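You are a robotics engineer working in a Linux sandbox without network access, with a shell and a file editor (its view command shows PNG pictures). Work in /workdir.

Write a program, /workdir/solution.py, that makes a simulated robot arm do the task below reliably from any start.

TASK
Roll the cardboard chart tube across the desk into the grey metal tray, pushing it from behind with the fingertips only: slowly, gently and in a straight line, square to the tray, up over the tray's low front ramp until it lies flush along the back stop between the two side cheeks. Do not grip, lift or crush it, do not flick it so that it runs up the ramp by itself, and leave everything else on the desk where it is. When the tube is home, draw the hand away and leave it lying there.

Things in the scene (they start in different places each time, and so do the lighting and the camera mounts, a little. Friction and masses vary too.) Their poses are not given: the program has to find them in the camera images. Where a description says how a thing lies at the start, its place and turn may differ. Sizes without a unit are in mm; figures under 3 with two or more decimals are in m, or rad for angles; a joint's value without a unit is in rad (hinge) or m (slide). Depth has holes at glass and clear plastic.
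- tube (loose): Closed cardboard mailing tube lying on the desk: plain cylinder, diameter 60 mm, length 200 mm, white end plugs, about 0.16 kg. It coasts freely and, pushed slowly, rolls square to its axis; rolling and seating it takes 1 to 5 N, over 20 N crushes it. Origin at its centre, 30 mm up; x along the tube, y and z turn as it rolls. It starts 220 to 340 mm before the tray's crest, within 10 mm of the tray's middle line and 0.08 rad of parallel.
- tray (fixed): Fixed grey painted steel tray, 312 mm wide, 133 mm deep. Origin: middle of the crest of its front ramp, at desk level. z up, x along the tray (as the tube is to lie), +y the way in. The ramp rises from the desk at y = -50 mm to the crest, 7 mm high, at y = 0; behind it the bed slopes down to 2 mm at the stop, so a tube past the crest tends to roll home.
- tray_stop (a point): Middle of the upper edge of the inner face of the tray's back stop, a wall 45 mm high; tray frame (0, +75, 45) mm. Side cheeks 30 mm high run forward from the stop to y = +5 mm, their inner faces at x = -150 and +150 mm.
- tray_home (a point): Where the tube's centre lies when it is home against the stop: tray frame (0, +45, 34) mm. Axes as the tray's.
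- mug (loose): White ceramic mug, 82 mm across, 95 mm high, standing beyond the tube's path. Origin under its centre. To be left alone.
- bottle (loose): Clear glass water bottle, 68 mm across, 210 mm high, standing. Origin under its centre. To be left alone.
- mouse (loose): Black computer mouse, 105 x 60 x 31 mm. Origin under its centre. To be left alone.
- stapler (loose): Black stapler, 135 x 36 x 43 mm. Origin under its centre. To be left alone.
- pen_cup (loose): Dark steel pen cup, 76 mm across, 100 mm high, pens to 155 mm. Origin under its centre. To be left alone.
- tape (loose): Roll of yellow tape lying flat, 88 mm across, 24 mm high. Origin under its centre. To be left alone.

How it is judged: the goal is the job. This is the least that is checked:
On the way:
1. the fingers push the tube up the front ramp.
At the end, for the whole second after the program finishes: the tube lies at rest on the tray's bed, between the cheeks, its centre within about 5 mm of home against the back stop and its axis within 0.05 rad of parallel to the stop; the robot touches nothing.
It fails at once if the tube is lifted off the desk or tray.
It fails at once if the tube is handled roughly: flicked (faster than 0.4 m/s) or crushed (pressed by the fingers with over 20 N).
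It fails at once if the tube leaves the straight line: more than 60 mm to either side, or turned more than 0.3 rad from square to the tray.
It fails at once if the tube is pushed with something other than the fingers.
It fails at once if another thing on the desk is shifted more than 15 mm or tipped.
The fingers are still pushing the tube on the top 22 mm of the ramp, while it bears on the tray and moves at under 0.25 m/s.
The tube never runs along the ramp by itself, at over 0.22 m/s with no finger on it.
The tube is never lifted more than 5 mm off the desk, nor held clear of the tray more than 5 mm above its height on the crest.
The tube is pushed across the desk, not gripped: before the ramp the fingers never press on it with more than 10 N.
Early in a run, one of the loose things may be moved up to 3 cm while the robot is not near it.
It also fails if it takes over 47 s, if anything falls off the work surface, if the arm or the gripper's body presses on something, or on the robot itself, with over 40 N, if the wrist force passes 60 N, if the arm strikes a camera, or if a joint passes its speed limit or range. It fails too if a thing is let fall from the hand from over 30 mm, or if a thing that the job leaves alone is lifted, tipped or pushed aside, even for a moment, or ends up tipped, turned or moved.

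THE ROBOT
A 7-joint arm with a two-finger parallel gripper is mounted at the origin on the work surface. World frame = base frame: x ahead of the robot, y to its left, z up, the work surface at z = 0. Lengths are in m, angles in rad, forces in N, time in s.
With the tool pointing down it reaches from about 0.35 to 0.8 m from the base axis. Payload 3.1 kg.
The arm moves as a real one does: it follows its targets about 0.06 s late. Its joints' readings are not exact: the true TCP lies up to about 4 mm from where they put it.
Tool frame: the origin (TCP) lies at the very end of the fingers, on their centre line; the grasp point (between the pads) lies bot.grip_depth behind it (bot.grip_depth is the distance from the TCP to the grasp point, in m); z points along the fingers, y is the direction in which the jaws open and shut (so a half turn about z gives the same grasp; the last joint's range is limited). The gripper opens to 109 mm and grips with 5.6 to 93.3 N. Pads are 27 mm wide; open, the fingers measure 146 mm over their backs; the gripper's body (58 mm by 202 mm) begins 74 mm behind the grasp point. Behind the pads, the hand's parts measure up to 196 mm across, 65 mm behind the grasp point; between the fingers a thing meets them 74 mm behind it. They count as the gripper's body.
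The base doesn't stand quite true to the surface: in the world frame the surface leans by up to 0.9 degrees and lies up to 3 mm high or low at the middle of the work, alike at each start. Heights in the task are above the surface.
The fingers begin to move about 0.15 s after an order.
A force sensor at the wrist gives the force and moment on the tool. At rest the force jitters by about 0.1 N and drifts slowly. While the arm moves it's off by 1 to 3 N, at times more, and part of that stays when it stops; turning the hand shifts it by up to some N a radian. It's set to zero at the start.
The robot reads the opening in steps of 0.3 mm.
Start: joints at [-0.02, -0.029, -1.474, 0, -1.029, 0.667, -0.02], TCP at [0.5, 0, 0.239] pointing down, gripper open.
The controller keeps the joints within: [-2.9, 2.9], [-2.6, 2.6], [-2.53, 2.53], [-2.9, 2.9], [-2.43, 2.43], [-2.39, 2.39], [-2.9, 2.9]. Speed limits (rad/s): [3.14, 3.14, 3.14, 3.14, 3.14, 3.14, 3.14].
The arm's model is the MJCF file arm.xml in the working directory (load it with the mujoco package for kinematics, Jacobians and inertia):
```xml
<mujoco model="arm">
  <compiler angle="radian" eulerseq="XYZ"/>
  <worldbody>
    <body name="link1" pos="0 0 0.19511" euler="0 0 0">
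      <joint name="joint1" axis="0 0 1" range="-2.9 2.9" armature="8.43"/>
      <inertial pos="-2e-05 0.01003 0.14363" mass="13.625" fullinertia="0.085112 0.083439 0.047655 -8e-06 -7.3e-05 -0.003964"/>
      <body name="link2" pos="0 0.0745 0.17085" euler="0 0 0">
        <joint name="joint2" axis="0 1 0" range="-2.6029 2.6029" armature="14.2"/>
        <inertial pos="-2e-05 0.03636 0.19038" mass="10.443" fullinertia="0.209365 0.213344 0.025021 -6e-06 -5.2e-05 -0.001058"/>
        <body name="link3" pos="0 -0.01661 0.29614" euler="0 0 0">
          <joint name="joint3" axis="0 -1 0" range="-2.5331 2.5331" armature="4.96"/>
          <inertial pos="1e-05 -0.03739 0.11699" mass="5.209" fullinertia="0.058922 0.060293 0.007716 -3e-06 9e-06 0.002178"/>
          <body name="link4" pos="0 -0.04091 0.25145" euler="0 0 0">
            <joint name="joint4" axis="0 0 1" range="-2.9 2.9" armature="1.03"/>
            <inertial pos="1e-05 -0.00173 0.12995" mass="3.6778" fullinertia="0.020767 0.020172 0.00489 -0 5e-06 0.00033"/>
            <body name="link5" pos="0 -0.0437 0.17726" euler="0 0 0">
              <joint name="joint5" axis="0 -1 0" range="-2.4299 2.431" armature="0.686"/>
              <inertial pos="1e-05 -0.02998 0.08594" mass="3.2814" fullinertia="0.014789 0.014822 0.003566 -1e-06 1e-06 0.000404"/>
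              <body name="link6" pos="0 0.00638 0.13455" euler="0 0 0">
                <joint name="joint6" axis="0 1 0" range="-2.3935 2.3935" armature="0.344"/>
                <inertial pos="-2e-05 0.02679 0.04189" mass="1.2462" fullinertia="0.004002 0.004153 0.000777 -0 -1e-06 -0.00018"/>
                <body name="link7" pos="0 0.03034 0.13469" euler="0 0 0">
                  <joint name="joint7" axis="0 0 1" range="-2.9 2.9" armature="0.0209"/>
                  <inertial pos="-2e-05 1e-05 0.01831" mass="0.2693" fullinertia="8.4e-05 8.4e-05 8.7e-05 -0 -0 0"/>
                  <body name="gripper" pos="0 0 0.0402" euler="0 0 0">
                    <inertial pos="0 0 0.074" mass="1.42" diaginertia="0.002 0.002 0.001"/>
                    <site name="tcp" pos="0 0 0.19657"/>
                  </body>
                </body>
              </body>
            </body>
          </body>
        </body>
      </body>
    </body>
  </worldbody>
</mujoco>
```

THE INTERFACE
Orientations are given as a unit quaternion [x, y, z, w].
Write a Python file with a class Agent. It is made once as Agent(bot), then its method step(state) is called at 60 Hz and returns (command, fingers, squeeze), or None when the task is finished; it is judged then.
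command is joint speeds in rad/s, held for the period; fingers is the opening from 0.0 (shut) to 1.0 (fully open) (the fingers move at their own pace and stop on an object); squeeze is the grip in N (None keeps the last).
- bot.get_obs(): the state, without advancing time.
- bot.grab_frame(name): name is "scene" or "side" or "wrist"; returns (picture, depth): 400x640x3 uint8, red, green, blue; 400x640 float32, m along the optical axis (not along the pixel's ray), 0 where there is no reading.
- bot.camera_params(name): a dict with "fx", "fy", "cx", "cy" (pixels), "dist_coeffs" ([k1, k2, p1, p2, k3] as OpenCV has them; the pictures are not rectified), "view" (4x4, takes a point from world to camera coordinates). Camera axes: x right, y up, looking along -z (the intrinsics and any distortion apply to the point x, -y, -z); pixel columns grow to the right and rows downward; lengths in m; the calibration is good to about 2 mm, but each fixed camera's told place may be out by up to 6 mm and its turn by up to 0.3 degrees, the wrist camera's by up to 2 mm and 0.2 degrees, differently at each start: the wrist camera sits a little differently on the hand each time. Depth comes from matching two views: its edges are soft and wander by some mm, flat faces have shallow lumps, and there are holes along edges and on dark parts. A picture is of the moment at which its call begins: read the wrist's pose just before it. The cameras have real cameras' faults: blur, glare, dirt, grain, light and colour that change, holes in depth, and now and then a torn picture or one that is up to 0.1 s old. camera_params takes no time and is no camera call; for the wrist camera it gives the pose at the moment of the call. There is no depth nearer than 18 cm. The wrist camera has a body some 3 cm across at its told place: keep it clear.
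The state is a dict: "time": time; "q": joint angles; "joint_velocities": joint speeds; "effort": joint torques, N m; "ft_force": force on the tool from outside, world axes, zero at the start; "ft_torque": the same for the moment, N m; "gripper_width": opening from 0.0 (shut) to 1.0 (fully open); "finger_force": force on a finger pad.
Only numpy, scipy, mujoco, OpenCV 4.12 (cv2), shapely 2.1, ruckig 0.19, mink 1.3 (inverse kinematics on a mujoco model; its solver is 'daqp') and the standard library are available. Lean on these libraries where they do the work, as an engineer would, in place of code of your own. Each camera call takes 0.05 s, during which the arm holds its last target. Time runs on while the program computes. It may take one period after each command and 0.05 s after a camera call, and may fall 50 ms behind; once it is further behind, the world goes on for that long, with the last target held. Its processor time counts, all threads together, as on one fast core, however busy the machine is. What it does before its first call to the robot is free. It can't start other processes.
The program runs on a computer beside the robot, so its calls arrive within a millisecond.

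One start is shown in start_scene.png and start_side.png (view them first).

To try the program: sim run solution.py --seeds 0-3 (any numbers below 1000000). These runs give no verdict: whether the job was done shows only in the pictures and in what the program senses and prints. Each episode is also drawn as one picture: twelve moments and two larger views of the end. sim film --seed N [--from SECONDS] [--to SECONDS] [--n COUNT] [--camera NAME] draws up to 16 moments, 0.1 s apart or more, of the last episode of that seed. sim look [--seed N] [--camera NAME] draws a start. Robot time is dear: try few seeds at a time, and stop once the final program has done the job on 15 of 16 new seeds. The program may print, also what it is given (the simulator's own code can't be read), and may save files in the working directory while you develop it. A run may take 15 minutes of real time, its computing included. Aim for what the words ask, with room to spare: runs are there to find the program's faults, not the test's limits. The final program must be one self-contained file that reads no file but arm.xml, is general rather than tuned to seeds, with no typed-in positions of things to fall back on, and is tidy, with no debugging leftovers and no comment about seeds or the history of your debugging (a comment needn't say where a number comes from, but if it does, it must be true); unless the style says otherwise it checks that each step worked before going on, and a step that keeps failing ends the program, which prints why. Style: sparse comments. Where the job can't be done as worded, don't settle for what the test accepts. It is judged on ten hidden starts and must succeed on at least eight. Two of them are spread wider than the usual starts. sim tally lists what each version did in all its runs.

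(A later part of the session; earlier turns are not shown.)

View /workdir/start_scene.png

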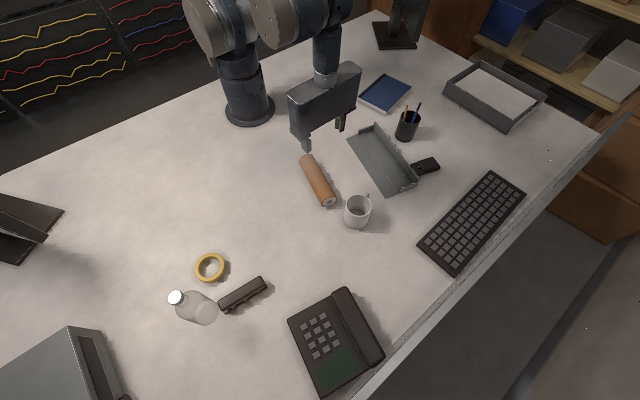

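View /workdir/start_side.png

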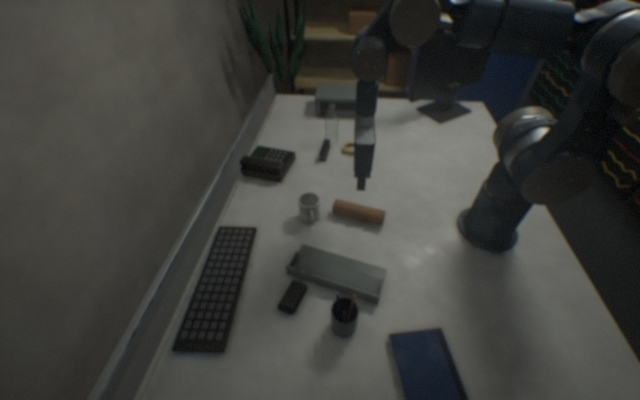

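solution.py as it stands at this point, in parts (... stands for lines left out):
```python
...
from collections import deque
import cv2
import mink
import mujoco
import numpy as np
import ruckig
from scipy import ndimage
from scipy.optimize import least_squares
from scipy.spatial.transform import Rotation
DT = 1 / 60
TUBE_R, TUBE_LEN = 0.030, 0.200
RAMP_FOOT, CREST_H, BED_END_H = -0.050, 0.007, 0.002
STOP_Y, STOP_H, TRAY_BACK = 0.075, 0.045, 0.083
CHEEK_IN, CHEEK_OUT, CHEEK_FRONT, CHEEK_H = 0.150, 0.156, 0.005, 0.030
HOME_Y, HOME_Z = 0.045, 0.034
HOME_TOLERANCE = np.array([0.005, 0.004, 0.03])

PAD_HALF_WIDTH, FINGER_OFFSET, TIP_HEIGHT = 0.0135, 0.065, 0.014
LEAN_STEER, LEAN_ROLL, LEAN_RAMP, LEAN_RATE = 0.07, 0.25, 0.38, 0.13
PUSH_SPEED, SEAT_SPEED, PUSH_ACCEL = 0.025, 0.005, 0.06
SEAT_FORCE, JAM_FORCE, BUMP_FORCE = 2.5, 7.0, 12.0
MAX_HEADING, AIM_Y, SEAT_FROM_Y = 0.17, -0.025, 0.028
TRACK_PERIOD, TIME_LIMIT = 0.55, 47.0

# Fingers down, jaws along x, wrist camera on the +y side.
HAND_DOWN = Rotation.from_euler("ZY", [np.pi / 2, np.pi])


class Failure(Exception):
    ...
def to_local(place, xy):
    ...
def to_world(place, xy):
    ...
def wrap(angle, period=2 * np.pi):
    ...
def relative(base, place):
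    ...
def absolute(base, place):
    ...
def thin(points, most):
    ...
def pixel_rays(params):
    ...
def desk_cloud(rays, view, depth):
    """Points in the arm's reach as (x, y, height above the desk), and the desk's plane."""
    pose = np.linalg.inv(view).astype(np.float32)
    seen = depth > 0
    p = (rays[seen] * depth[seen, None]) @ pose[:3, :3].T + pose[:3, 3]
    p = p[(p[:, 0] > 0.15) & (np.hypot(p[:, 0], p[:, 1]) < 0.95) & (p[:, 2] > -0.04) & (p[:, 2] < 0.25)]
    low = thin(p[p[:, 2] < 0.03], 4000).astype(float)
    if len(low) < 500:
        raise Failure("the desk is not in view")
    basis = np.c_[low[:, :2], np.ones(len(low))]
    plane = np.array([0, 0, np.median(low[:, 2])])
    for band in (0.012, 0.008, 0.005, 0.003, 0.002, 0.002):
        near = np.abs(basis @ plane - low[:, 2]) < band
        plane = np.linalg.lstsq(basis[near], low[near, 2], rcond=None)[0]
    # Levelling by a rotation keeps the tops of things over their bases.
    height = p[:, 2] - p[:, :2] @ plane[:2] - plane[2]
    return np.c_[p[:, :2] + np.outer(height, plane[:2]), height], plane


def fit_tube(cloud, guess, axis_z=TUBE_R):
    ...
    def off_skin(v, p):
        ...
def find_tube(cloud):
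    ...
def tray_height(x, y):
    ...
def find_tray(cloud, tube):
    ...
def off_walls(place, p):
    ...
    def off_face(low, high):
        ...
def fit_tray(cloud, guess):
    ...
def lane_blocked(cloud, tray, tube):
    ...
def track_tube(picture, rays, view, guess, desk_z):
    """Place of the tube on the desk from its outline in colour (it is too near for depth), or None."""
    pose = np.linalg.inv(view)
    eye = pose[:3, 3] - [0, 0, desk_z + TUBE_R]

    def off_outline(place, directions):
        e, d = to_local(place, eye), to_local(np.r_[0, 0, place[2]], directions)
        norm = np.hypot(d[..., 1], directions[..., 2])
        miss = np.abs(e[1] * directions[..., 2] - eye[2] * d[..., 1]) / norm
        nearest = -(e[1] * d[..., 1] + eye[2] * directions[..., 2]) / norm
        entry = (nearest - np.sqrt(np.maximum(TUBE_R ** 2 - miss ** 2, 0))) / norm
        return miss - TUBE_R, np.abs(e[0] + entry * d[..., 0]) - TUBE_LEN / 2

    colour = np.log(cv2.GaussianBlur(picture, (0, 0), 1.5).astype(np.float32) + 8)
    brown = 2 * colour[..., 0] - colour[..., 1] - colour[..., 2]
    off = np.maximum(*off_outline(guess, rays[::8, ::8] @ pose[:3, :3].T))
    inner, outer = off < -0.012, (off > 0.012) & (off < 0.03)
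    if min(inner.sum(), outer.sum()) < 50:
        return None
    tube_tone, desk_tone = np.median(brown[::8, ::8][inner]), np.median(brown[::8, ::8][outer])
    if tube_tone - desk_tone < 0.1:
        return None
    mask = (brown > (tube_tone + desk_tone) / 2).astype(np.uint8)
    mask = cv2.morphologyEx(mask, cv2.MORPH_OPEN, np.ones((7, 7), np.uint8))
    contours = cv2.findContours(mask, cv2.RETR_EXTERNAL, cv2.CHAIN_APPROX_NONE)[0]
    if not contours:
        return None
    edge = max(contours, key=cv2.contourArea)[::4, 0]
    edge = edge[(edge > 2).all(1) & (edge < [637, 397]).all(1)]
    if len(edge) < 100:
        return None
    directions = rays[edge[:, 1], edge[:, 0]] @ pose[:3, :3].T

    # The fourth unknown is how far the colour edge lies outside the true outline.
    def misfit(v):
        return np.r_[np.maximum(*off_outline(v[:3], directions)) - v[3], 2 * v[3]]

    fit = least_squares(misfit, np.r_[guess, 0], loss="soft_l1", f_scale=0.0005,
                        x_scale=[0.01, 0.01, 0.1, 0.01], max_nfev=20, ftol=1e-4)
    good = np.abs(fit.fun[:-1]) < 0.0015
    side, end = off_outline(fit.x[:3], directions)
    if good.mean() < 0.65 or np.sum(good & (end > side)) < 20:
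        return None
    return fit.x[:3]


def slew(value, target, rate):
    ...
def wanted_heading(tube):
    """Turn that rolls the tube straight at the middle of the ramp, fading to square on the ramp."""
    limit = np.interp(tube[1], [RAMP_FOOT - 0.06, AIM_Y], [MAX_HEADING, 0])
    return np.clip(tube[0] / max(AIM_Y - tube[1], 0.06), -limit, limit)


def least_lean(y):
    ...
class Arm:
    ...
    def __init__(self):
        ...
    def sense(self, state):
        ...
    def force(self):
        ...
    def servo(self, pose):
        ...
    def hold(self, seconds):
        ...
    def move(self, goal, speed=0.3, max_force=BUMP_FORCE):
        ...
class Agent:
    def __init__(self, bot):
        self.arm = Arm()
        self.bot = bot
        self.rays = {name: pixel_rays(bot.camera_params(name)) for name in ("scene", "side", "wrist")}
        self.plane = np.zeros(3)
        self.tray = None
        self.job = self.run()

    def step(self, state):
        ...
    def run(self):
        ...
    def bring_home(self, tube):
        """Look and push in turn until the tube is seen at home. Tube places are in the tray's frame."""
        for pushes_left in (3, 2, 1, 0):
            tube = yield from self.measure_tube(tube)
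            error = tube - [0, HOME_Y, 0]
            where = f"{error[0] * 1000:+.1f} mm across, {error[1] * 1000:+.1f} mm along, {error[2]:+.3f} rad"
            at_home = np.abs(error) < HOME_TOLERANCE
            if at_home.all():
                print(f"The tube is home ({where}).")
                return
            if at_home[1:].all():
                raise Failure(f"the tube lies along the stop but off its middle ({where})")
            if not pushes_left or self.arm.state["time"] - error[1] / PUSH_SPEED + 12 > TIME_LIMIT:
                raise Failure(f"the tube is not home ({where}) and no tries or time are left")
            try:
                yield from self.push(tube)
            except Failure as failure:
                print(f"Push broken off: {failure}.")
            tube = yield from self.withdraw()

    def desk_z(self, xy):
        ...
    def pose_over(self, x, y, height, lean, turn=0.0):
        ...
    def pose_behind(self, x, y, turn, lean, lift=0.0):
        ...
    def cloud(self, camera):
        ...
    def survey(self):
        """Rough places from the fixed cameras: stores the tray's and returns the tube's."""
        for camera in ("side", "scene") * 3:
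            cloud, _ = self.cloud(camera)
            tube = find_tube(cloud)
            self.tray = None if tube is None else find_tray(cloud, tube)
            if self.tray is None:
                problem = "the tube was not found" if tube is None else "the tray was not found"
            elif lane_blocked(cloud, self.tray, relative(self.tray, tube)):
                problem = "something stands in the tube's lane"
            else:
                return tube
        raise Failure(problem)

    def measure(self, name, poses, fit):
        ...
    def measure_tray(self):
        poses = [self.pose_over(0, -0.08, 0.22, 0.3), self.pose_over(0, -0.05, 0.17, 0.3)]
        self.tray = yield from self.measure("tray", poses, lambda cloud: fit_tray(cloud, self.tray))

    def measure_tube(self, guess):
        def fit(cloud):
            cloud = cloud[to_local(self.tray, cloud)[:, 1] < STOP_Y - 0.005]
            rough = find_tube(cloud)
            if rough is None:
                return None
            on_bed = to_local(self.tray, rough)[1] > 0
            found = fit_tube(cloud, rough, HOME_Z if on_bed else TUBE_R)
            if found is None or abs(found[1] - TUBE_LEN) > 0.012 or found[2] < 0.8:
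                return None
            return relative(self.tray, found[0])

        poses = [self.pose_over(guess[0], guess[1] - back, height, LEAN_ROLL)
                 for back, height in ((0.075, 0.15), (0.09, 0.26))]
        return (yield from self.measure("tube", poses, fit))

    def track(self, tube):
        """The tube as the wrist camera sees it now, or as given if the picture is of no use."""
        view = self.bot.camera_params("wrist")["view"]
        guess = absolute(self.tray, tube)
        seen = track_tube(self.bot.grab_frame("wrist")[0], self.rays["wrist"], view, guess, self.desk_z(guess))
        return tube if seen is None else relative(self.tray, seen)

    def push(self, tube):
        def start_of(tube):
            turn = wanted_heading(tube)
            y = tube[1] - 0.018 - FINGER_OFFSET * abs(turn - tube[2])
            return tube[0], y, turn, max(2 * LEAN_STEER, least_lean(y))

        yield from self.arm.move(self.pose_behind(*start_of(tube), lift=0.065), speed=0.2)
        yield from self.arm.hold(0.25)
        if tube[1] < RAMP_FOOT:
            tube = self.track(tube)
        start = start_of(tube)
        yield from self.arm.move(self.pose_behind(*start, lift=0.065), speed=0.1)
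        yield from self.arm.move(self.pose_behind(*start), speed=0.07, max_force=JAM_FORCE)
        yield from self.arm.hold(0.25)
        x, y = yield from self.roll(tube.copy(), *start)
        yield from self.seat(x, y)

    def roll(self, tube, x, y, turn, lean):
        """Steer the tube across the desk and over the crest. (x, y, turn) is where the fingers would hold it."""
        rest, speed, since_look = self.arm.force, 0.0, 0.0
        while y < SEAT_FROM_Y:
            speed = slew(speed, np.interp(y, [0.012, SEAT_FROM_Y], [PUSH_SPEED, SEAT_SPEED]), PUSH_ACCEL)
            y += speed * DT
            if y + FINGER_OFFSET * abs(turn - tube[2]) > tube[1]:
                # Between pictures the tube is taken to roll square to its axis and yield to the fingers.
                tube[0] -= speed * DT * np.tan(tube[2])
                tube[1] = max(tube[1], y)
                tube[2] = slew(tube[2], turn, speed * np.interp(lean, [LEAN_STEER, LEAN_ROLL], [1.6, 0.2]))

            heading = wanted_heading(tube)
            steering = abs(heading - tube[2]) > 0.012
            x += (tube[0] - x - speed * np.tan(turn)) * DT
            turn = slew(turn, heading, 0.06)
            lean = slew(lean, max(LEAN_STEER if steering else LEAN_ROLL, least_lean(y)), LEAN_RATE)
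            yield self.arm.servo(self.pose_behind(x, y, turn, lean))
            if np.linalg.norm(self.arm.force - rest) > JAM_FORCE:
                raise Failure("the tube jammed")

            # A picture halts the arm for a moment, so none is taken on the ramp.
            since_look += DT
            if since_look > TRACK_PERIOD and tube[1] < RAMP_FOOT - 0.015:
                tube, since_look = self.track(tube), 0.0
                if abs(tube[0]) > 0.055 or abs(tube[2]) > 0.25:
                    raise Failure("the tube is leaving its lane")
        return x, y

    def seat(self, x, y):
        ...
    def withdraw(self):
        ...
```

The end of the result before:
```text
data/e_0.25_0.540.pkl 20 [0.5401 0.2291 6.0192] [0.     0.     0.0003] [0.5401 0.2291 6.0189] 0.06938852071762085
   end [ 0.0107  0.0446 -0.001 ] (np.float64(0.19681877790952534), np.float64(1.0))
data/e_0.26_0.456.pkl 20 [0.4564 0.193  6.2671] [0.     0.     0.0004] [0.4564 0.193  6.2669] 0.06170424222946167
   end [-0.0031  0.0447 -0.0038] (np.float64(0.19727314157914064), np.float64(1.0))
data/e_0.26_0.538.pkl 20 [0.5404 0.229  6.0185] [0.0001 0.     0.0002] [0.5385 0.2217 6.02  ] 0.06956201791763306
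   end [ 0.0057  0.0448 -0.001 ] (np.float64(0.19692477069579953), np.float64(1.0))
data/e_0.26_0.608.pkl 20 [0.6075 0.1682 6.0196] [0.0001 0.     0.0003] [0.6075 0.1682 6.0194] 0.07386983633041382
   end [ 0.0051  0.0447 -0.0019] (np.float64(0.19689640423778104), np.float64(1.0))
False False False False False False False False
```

```bash
cd /workdir; cat > devtail.py <<'E'

import pickle
np.set_printoptions(precision=4,suppress=True,linewidth=150)
_Base=Agent
class Agent(_Base):
    def __init__(s,bot):
        super().__init__(bot); s.L=[]; s.miss=0; s.n=0; s.T=[]
    def track(s,tube):
        r=super().track(tube); s.n+=1; s.miss+= r is tube
        s.T.append(np.r_[s.arm.state['time'],r,wrap(s.arm.pose[3]-s.tray[2]),s.arm.pose[4],to_local(np.r_[0,0,s.tray[2]],s.arm.force)[1],r is tube]); return r
    def measure_tube(s,g):
        r=yield from super().measure_tube(g); print('t %.1f tube'%s.arm.state['time'],r,'tray',s.tray); return r
    def seat(s,x,y):
        s.seat_t=s.arm.state['time']; yield from super().seat(x,y); print('seated at tcp y',to_local(s.tray,s.arm.pose)[1].round(4))
    def step(s,st):
        r=super().step(st)
        if s.tray is not None: s.L.append([st['time'],to_local(s.tray,s.arm.pose)[1],s.arm.pose[2],s.arm.pose[4],to_local(np.r_[0,0,s.tray[2]],s.arm.force)[1],s.arm.force[2],*st['q']])
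        if r is None and s.T:
            L=np.array(s.L);T=np.array(s.T); low=L[:,2]<.026
            if VERBOSE: print(T[::2])
            print('misses',s.miss,'/',s.n,'max|yaw| %.3f max|x| %.4f'%(abs(T[:,3]).max(),abs(T[:,1]).max()),'min lean %.2f'%T[:,5].min())
            for n,a,b in(('desk',-1,-.095),('ramp',-.085,-.045),('top22',-.06,-.041),('bed',-.03,-.005),('seat',-.005,1)):
                m=low&(L[:,1]>a)&(L[:,1]<b)
                if m.any(): print(n,'fy %.1f [%.1f %.1f]'%(-L[m,4].mean(),-L[m,4].max(),-L[m,4].min()),end='; ')
            print('q range',L[:,6:].min(0).round(1),L[:,6:].max(0).round(1))
        return r
E
(cat solution.py devtail.py; echo VERBOSE=1) > dev.py; sim run dev.py --seeds 0-2
```

```text
seed 0: ran (33.77 s, 0.05 s of it while the program computed)
  peaks (forces smoothed over 0.04 s; joint_speed as a share of its limit): {'wrist_N': 5.62, 'joint_speed': 0.43}
  printed:
    t 5.0 tube [ 0.0112 -0.2973 -0.0314] tray [0.5665 0.2461 0.1387]
    seated at tcp y 0.0057
    t 32.2 tube [-0.0026  0.0444 -0.0027] tray [0.5665 0.2461 0.1387]
    The tube is home (-2.6 mm across, -0.6 mm along, -0.003 rad).
    [[ 6.3     0.012  -0.298  -0.0317  0.0412  0.14   -0.5032  0.    ]
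     [ 9.6833  0.0118 -0.2962 -0.0077  0.0458  0.07   -1.3531  0.    ]
     [10.9167  0.0108 -0.2717  0.043   0.042   0.1437 -1.4083  0.    ]
     [12.15    0.0096 -0.243   0.0448  0.0447  0.25   -0.593   0.    ]
     [13.3833  0.0081 -0.2145  0.0462  0.0438  0.25   -0.4227  0.    ]
     [14.6167  0.0067 -0.1864  0.0452  0.0427  0.25   -0.6115  0.    ]
     [15.85    0.0052 -0.1579  0.0434  0.0405  0.25   -0.3875  0.    ]
     [17.0833  0.0037 -0.1294  0.0409  0.0383  0.25   -0.6646  0.    ]
     [18.3167  0.0025 -0.1011  0.0382  0.0354  0.25   -0.6098  0.    ]
     [19.55    0.0013 -0.0701  0.0336  0.0207  0.2722  0.1255  0.    ]]
    misses 0 / 19 max|yaw| 0.047 max|x| 0.0123 min lean 0.07
    desk fy 0.6 [-1.2 2.1]; ramp fy 1.4 [1.1 1.9]; top22 fy 1.4 [1.0 1.7]; bed fy 0.3 [-0.1 0.6]; seat fy 1.1 [-0.1 5.9]; q range [-0.4 -0.  -1.5 -0.  -1.   0.5 -2.1] [ 0.2  0.6 -1.   0.4 -0.7  0.9 -0. ]
seed 1: ran (33.18 s, 0.05 s of it while the program computed)
  peaks (forces smoothed over 0.04 s; joint_speed as a share of its limit): {'wrist_N': 5.64, 'joint_speed': 0.44}
  printed:
    t 5.0 tube [-0.0011 -0.2891 -0.0134] tray [0.5403 0.2232 0.1664]
    seated at tcp y 0.0057
    t 31.6 tube [-0.0028  0.0449 -0.0001] tray [0.5403 0.2232 0.1664]
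    The tube is home (-2.8 mm across, -0.1 mm along, -0.000 rad).
    [[ 6.2833 -0.0005 -0.2894 -0.0172 -0.0043  0.14    0.7087  0.    ]
     [ 9.65   -0.0004 -0.2855  0.0018 -0.0004  0.0852  0.1614  0.    ]
     [10.8833 -0.0003 -0.2582 -0.0009 -0.002   0.2325  0.3225  0.    ]
     [12.1167 -0.0005 -0.2293 -0.001  -0.0018  0.25    0.4607  0.    ]
     [13.35   -0.0007 -0.2012 -0.0013 -0.0034  0.25    0.6158  0.    ]
     [14.5833 -0.0009 -0.1728 -0.0022 -0.0053  0.25    0.7106  0.    ]
     [15.8167 -0.0011 -0.1443 -0.0044 -0.0076  0.25    0.6157  0.    ]
     [17.05   -0.0012 -0.116  -0.008  -0.0106  0.25    0.4363  0.    ]
     [18.2833 -0.0011 -0.0871 -0.0101 -0.0168  0.25    0.4718  0.    ]]
    misses 0 / 18 max|yaw| 0.018 max|x| 0.0012 min lean 0.07
    desk fy -0.4 [-2.1 0.5]; ramp fy 0.9 [0.5 1.3]; top22 fy 1.0 [0.7 1.2]; bed fy -0.5 [-1.0 -0.0]; seat fy 0.3 [-1.1 5.1]; q range [-0.4 -0.1 -1.5 -0.  -1.   0.4 -2.1] [ 0.1  0.5 -1.1  0.4 -0.8  0.8 -0. ]
seed 2: ran (31.42 s)
  peaks (forces smoothed over 0.04 s; joint_speed as a share of its limit): {'wrist_N': 5.49, 'joint_speed': 0.44}
  printed:
    t 4.4 tube [ 0.005  -0.252  -0.0725] tray [0.5402 0.2288 6.0202]
    seated at tcp y 0.0064
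    t 29.9 tube [-0.0025  0.0445 -0.0041] tray [0.5402 0.2288 6.0202]
    The tube is home (-2.5 mm across, -0.5 mm along, -0.004 rad).
    [[ 5.7667  0.0056 -0.2523 -0.0739  0.022   0.14   -0.0736  0.    ]
     [ 9.1167  0.0053 -0.2491 -0.0554  0.027   0.07   -0.6186  0.    ]
     [10.35    0.0041 -0.2258  0.0171  0.0211  0.1437 -0.2655  0.    ]
     [11.5833  0.0032 -0.1969  0.0167  0.0205  0.25   -0.4143  0.    ]
     [12.8167  0.0025 -0.1691  0.0184  0.0197  0.25    0.2665  0.    ]
     [14.05    0.0016 -0.1408  0.0144  0.0159  0.25   -0.2269  0.    ]
     [15.2833  0.0011 -0.1123  0.0094  0.0104  0.25    0.0696  0.    ]
     [16.5167  0.0004 -0.0843  0.0085  0.0099  0.25   -0.2844  0.    ]]
    misses 0 / 16 max|yaw| 0.076 max|x| 0.0057 min lean 0.07
    desk fy 0.2 [-1.1 1.3]; ramp fy 1.5 [1.0 1.8]; top22 fy 1.6 [1.4 1.8]; bed fy 0.0 [-0.4 0.4]; seat fy 0.8 [-0.2 5.3]; q range [-0.4 -0.1 -1.9 -0.  -1.   0.3 -1.8] [ 0.2  0.2 -1.5  0.4 -0.8  0.7 -0. ]
seed 0 drawn, picture: /workdir/pics/film_11_0.png
seed 1 drawn, picture: /workdir/pics/film_11_1.png
seed 2 drawn, picture: /workdir/pics/film_11_2.png
3 run
```

View /workdir/pics/film_11_1.png

```bash
cd /workdir; python - <<'E'
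import cv2,numpy as np
cv2.imwrite('pics/m.png',np.vstack([cv2.resize(cv2.imread(f'pics/film_11_{i}.png')[675:1000,:600],None,fx=2,fy=2) for i in range(3)]))
E
```

View /workdir/pics/m.png

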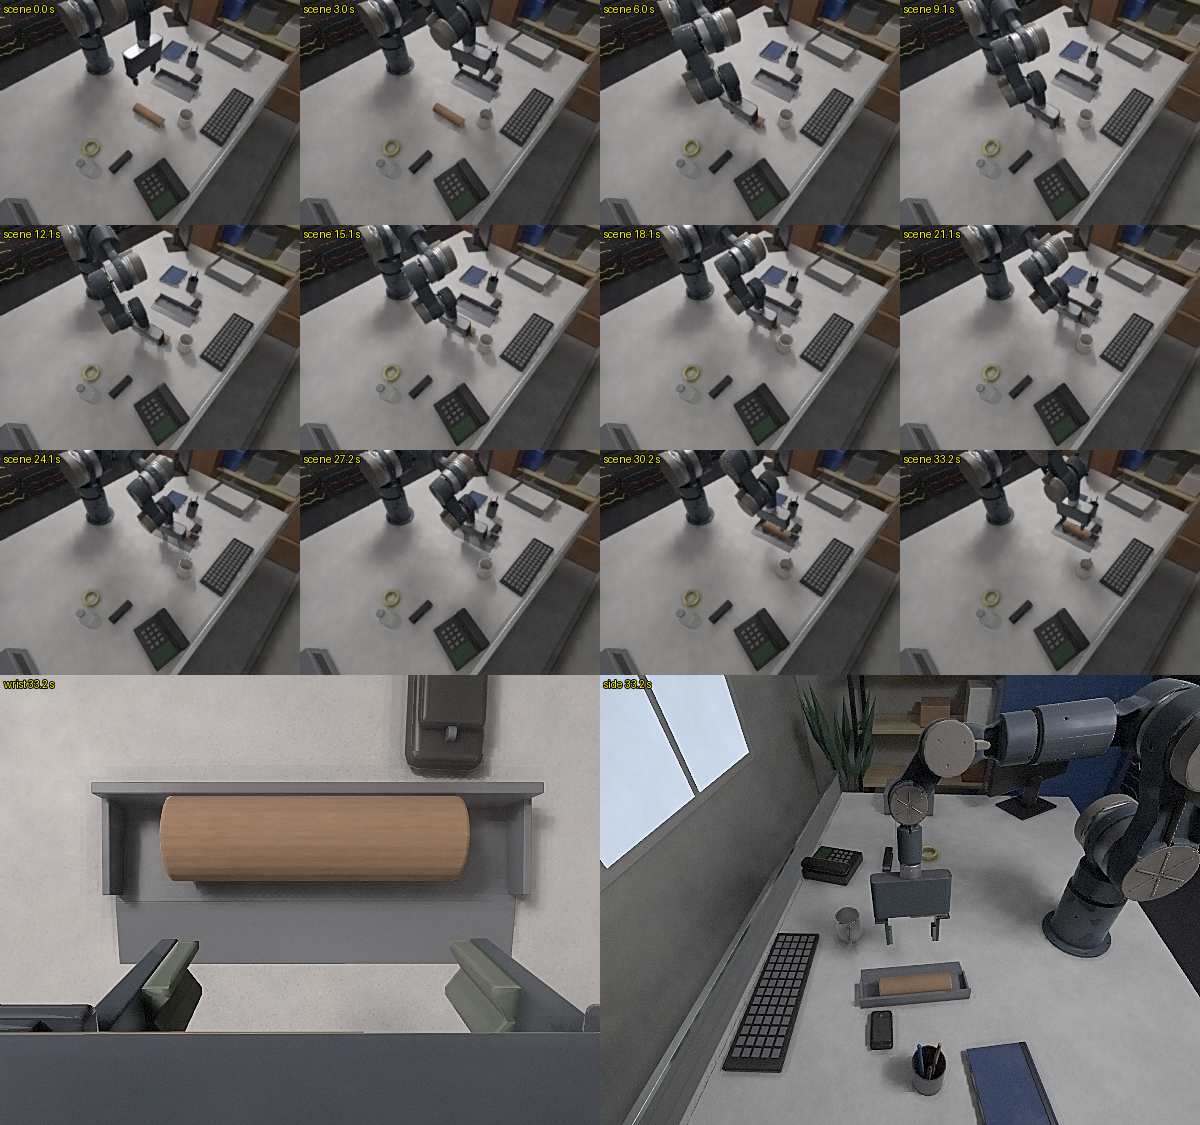

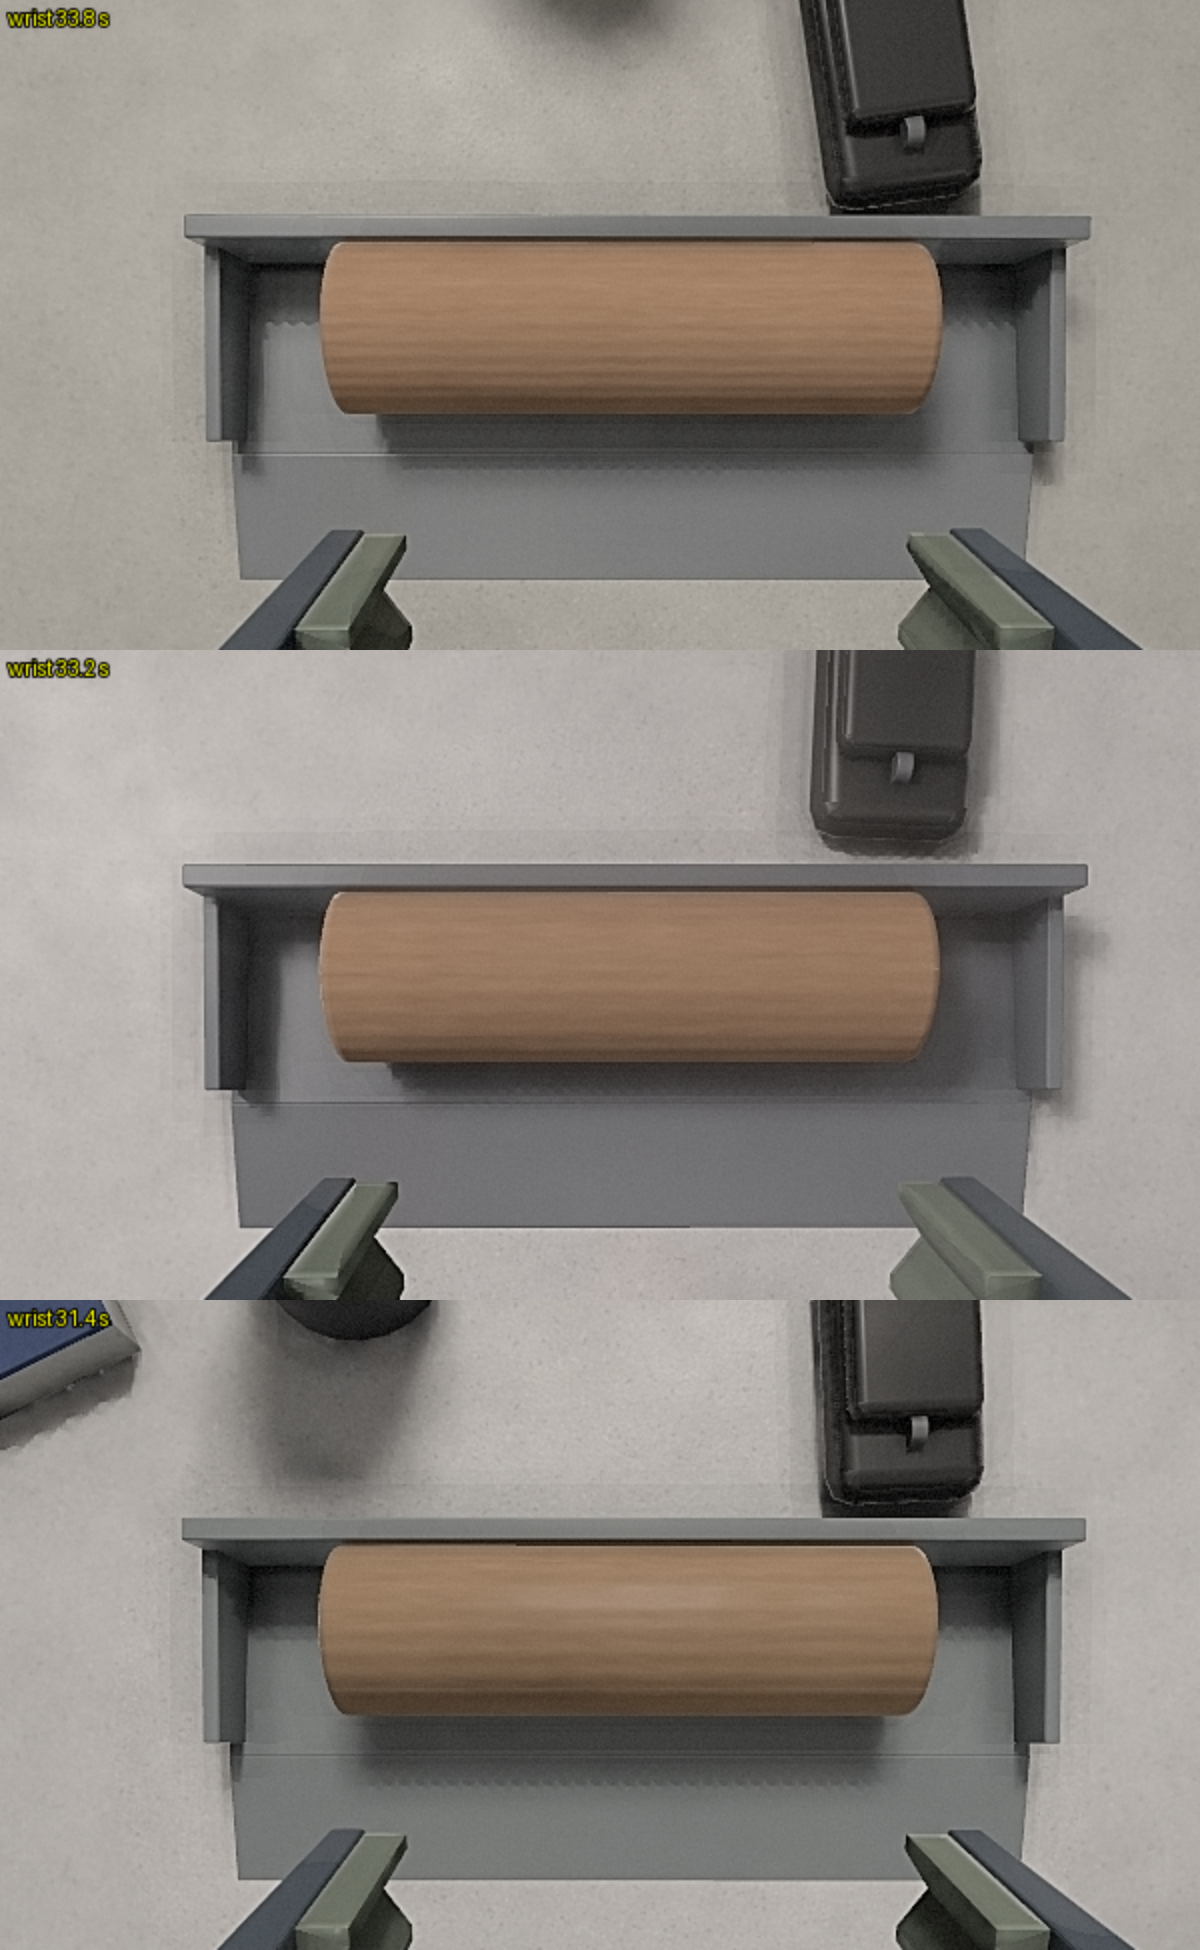

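```bash
cd /workdir; python - <<'E'
s=open('solution.py').read()
old=s[s.index("    # The fourth unknown"):s.index("def slew")]
new='''    # Two more unknowns: how far the colour edge lies outside the outline at the sides and at the ends.
    def misfit(v):
        side, end = off_outline(v[:3], directions)
        return np.r_[np.maximum(side - v[3], end - v[4]), v[3:]]

    fit = least_squares(misfit, np.r_[guess, 0, 0], loss="soft_l1", f_scale=0.0005,
                        x_scale=[0.01, 0.01, 0.1, 0.01, 0.01], max_nfev=20, ftol=1e-4)
    good = np.abs(fit.fun[:-2]) < 0.0015
    side, end = off_outline(fit.x[:3], directions)
    if good.mean() < 0.65 or np.sum(good & (end > side)) < 20 or np.abs(fit.x[3:]).max() > 0.004:
        return None
    return fit.x[:3]


'''
s=s.replace(old,new)
open('solution.py','w').write(s)
open('tmp_s.py','w').write(s.replace("    good = np.abs(fit.fun[:-2])","    print(fit.x[3:],fit.nfev,end=' ')\n    good = np.abs(fit.fun[:-2])"))
E
cat > t4.py <<'E'
from tmp_s import *
import pickle,time,glob
np.set_printoptions(precision=4,suppress=True)
for f in sorted(glob.glob('data/e_0.26*')):
  D=pickle.load(open(f,'rb'));tray=D['tray'];print(f)
  rays=pixel_rays(D['rec'][1]['c'])
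  r=D['rec'][2];c,_=desk_cloud(rays,r['c']['view'],r['d']);g0=relative(tray,find_tube(c));print('depth',g0)
  for r in D['rec'][2:6]:
    y=max(to_local(tray,r['pose'])[1]+.04,g0[1])
    g=absolute(tray,[0,y,0]);t=time.time()
    p=track_tube(r['im'],rays,r['c']['view'],g,D['plane']@np.r_[g[:2],1])
    print(None if p is None else relative(tray,p),round(time.time()-t,3))
  cv2.imwrite('pics/m.png',cv2.resize(D['rec'][5]['im'][...,::-1],None,fx=2,fy=2))
E
python t4.py
```

View /workdir/pics/m.png

```text
data/e_0.26_0.456.pkl
depth [-0.0051 -0.2883 -0.0555]
[-0.0006 -0.0007] 11 [-0.0047 -0.2885 -0.0552] 0.028
[-0.0003 -0.0007] 10 [-0.0037 -0.2892 -0.0569] 0.022
[-0.0005 -0.0007] 9 [-0.0039 -0.2885 -0.053 ] 0.016
[-0.0006 -0.0008] 12 [-0.0033 -0.2754 -0.0503] 0.017
data/e_0.26_0.538.pkl
depth [ 0.0049 -0.2448 -0.0741]
[-0.0014 -0.0011] 12 [ 0.0053 -0.2446 -0.0726] 0.021
[-0.0011 -0.0013] 14 [ 0.0062 -0.2451 -0.0727] 0.022
[-0.0017 -0.0013] 12 [ 0.0061 -0.2444 -0.0706] 0.019
[-0.002  -0.0013] 11 [ 0.0067 -0.2316 -0.0629] 0.024
data/e_0.26_0.608.pkl
depth [ 0.0041 -0.2949 -0.0563]
[-0.001  -0.0008] 12 [ 0.0044 -0.2951 -0.0555] 0.02
[-0.0004 -0.0004] 10 [ 0.0055 -0.2956 -0.0568] 0.02
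[-0.0004 -0.0005] 10 [ 0.0054 -0.2949 -0.0516] 0.016
[-0.0005 -0.0006] 14 [ 0.006  -0.282  -0.0481] 0.021
```

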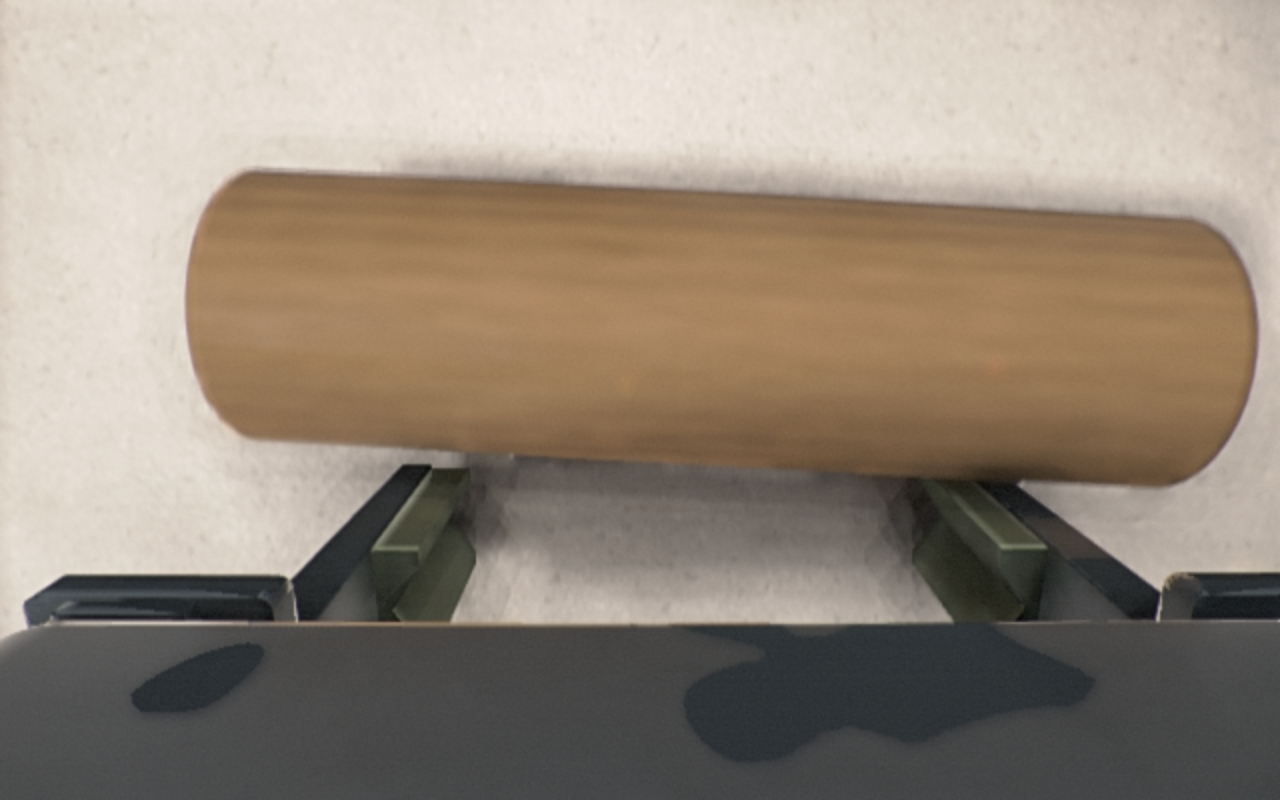

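```bash
cd /workdir; python - <<'E'
s=open('solution.py').read()
def rep(a,b):
    global s
    assert s.count(a)==1,a
    s=s.replace(a,b)
rep("0.07, 0.25, 0.38, 0.13","0.07, 0.25, 0.38, 0.16")
rep("0.025, 0.005, 0.06","0.03, 0.004, 0.06")
rep("= 2.5, 7.0, 12.0","= 2.0, 7.0, 12.0")
rep("0.17, -0.025, 0.028","0.17, -0.01, 0.036")
rep("TRACK_PERIOD, TIME_LIMIT = 0.55, 47.0","LOOK_HEIGHT, TRACK_PERIOD = 0.15, 0.5\nTIME_LIMIT, PUSH_OVERHEAD = 47.0, 14.0")
rep("PUSH_SPEED + 12 >","PUSH_SPEED + PUSH_OVERHEAD >")
rep("[RAMP_FOOT - 0.06, AIM_Y], [MAX_HEADING, 0]","[RAMP_FOOT - 0.06, RAMP_FOOT / 2], [MAX_HEADING, 0]")
rep("[0.012, SEAT_FROM_Y]","[0.02, SEAT_FROM_Y]")
rep('''        raise Failure("the desk is not in view")''','''        return p[:0], np.zeros(3)''')
rep("[self.pose_over(0, -0.08, 0.22, 0.3), self.pose_over(0, -0.05, 0.17, 0.3)]","[self.pose_over(0, y, height, LEAN_ROLL) for y, height in ((-0.04, LOOK_HEIGHT), (-0.07, 0.23))]")
rep("((0.075, 0.15), (0.09, 0.26))","((0.075, LOOK_HEIGHT), (0.09, 0.26))")
rep('''        self.tray = None
        self.job''','''        self.tray = None
        self.sight_shift = np.zeros(3)
        self.job''')
rep("else relative(self.tray, seen)","else relative(self.tray, seen) - self.sight_shift")
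a=s.index("    def push(self");b=s.index("    def roll(self")
s=s[:a]+'''    def push(self, measured):
        def start_of(tube):
            turn = wanted_heading(tube)
            y = tube[1] - 0.016 - FINGER_OFFSET * abs(turn - tube[2])
            return tube[0], y, turn, max(2 * LEAN_STEER, least_lean(y))

        on_desk = measured[1] < RAMP_FOOT
        yield from self.arm.move(self.pose_behind(*start_of(measured), lift=0.065), speed=0.2)
        yield from self.arm.hold(0.25)
        tube = self.track(measured) if on_desk else measured
        start = start_of(tube)
        yield from self.arm.move(self.pose_behind(*start, lift=0.065), speed=0.1)
        yield from self.arm.move(self.pose_behind(*start), speed=0.07, max_force=JAM_FORCE)
        yield from self.arm.hold(0.3)
        if on_desk:
            # The arm's own errors shift the view as the hand comes down; the still tube shows by how much.
            shift = self.track(measured) - measured
            if np.abs(shift[:2]).max() < 0.004:
                self.sight_shift[0] += shift[0]
        x, y = yield from self.roll(tube.copy(), *start)
        yield from self.seat(x, y)

'''+s[b:]
open('solution.py','w').write(s)
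E
(cat solution.py devtail.py; echo VERBOSE=0) > dev.py; sim run dev.py --seeds 5-8
```

```text
seed 5: ran (29.72 s, 0.05 s of it while the program computed)
  peaks (forces smoothed over 0.04 s; joint_speed as a share of its limit): {'wrist_N': 3.2, 'joint_speed': 0.45}
  printed:
    t 4.8 tube [-0.0049 -0.2934 -0.0705] tray [0.6298 0.1712 6.1139]
    seated at tcp y 0.0031
    t 28.2 tube [-0.0016  0.045   0.0008] tray [0.6298 0.1712 6.1139]
    The tube is home (-1.6 mm across, +0.0 mm along, +0.001 rad).
    misses 0 / 18 max|yaw| 0.074 max|x| 0.0054 min lean 0.07
    desk fy 0.6 [-0.5 1.6]; ramp fy 1.6 [1.2 2.7]; top22 fy 1.6 [1.2 1.9]; bed fy 0.6 [0.2 1.1]; seat fy 1.0 [0.4 4.1]; q range [-0.5 -0.  -1.5 -0.  -1.   0.4 -1.9] [ 0.   0.5 -1.3  0.4 -0.8  0.7 -0. ]
seed 6: ran (29.16 s, 0.06 s of it while the program computed)
  peaks (forces smoothed over 0.04 s; joint_speed as a share of its limit): {'wrist_N': 3.95, 'joint_speed': 0.4}
  printed:
    t 4.8 tube [ 0.0122 -0.2632 -0.0291] tray [0.4837 0.2434 6.1624]
    seated at tcp y 0.0055
    t 27.6 tube [-0.0013  0.0451  0.0001] tray [0.4837 0.2434 6.1624]
    The tube is home (-1.3 mm across, +0.1 mm along, +0.000 rad).
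    misses 1 / 16 max|yaw| 0.056 max|x| 0.0130 min lean 0.07
    desk fy 0.4 [-0.7 1.6]; ramp fy 1.4 [0.9 1.9]; top22 fy 1.5 [1.2 1.9]; bed fy 0.1 [-0.2 0.3]; seat fy 0.5 [-0.3 4.2]; q range [-0.5 -0.1 -1.9 -0.  -1.   0.3 -1.9] [ 0.2  0.1 -1.5  0.4 -0.8  0.7 -0. ]
seed 7: ran (27.97 s, 0.11 s of it while the program computed)
  peaks (forces smoothed over 0.04 s; joint_speed as a share of its limit): {'wrist_N': 3.43, 'joint_speed': 0.44}
  printed:
    t 4.7 tube [-0.0024 -0.2347  0.0526] tray [0.632  0.1928 6.0887]
    seated at tcp y 0.0056
    t 26.4 tube [-0.0011  0.0448  0.0014] tray [0.632  0.1928 6.0887]
    The tube is home (-1.1 mm across, -0.2 mm along, +0.001 rad).
    misses 0 / 14 max|yaw| 0.050 max|x| 0.0048 min lean 0.07
    desk fy 0.1 [-2.7 2.1]; ramp fy 0.8 [0.4 1.1]; top22 fy 0.9 [0.5 1.2]; bed fy 0.1 [-0.3 0.3]; seat fy 0.5 [-0.5 3.7]; q range [-0.4 -0.  -1.5 -0.  -1.   0.4 -1.8] [ 0.1  0.5 -1.3  0.4 -0.7  0.7 -0. ]
seed 8: ran (31.72 s, 0.11 s of it while the program computed)
  peaks (forces smoothed over 0.04 s; joint_speed as a share of its limit): {'wrist_N': 4.1, 'joint_speed': 0.44}
  printed:
    t 5.2 tube [ 0.0114 -0.3333  0.0367] tray [0.5301 0.1897 0.0475]
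    seated at tcp y 0.0049
    t 30.2 tube [-0.0008  0.0451  0.0012] tray [0.5301 0.1897 0.0475]
    The tube is home (-0.8 mm across, +0.1 mm along, +0.001 rad).
    misses 0 / 20 max|yaw| 0.036 max|x| 0.0119 min lean 0.14
    desk fy -0.2 [-1.5 1.0]; ramp fy 1.0 [0.6 1.5]; top22 fy 1.1 [0.8 1.4]; bed fy -0.2 [-0.8 0.2]; seat fy 0.3 [-0.9 3.9]; q range [-0.5 -0.1 -1.6 -0.  -1.   0.4 -2.2] [ 0.1  0.6 -1.1  0.4 -0.8  0.8 -0. ]
seed 5 drawn, picture: /workdir/pics/film_15_5.png
seed 6 drawn, picture: /workdir/pics/film_15_6.png
seed 7 drawn, picture: /workdir/pics/film_15_7.png
seed 8 drawn, picture: /workdir/pics/film_15_8.png
4 run
```

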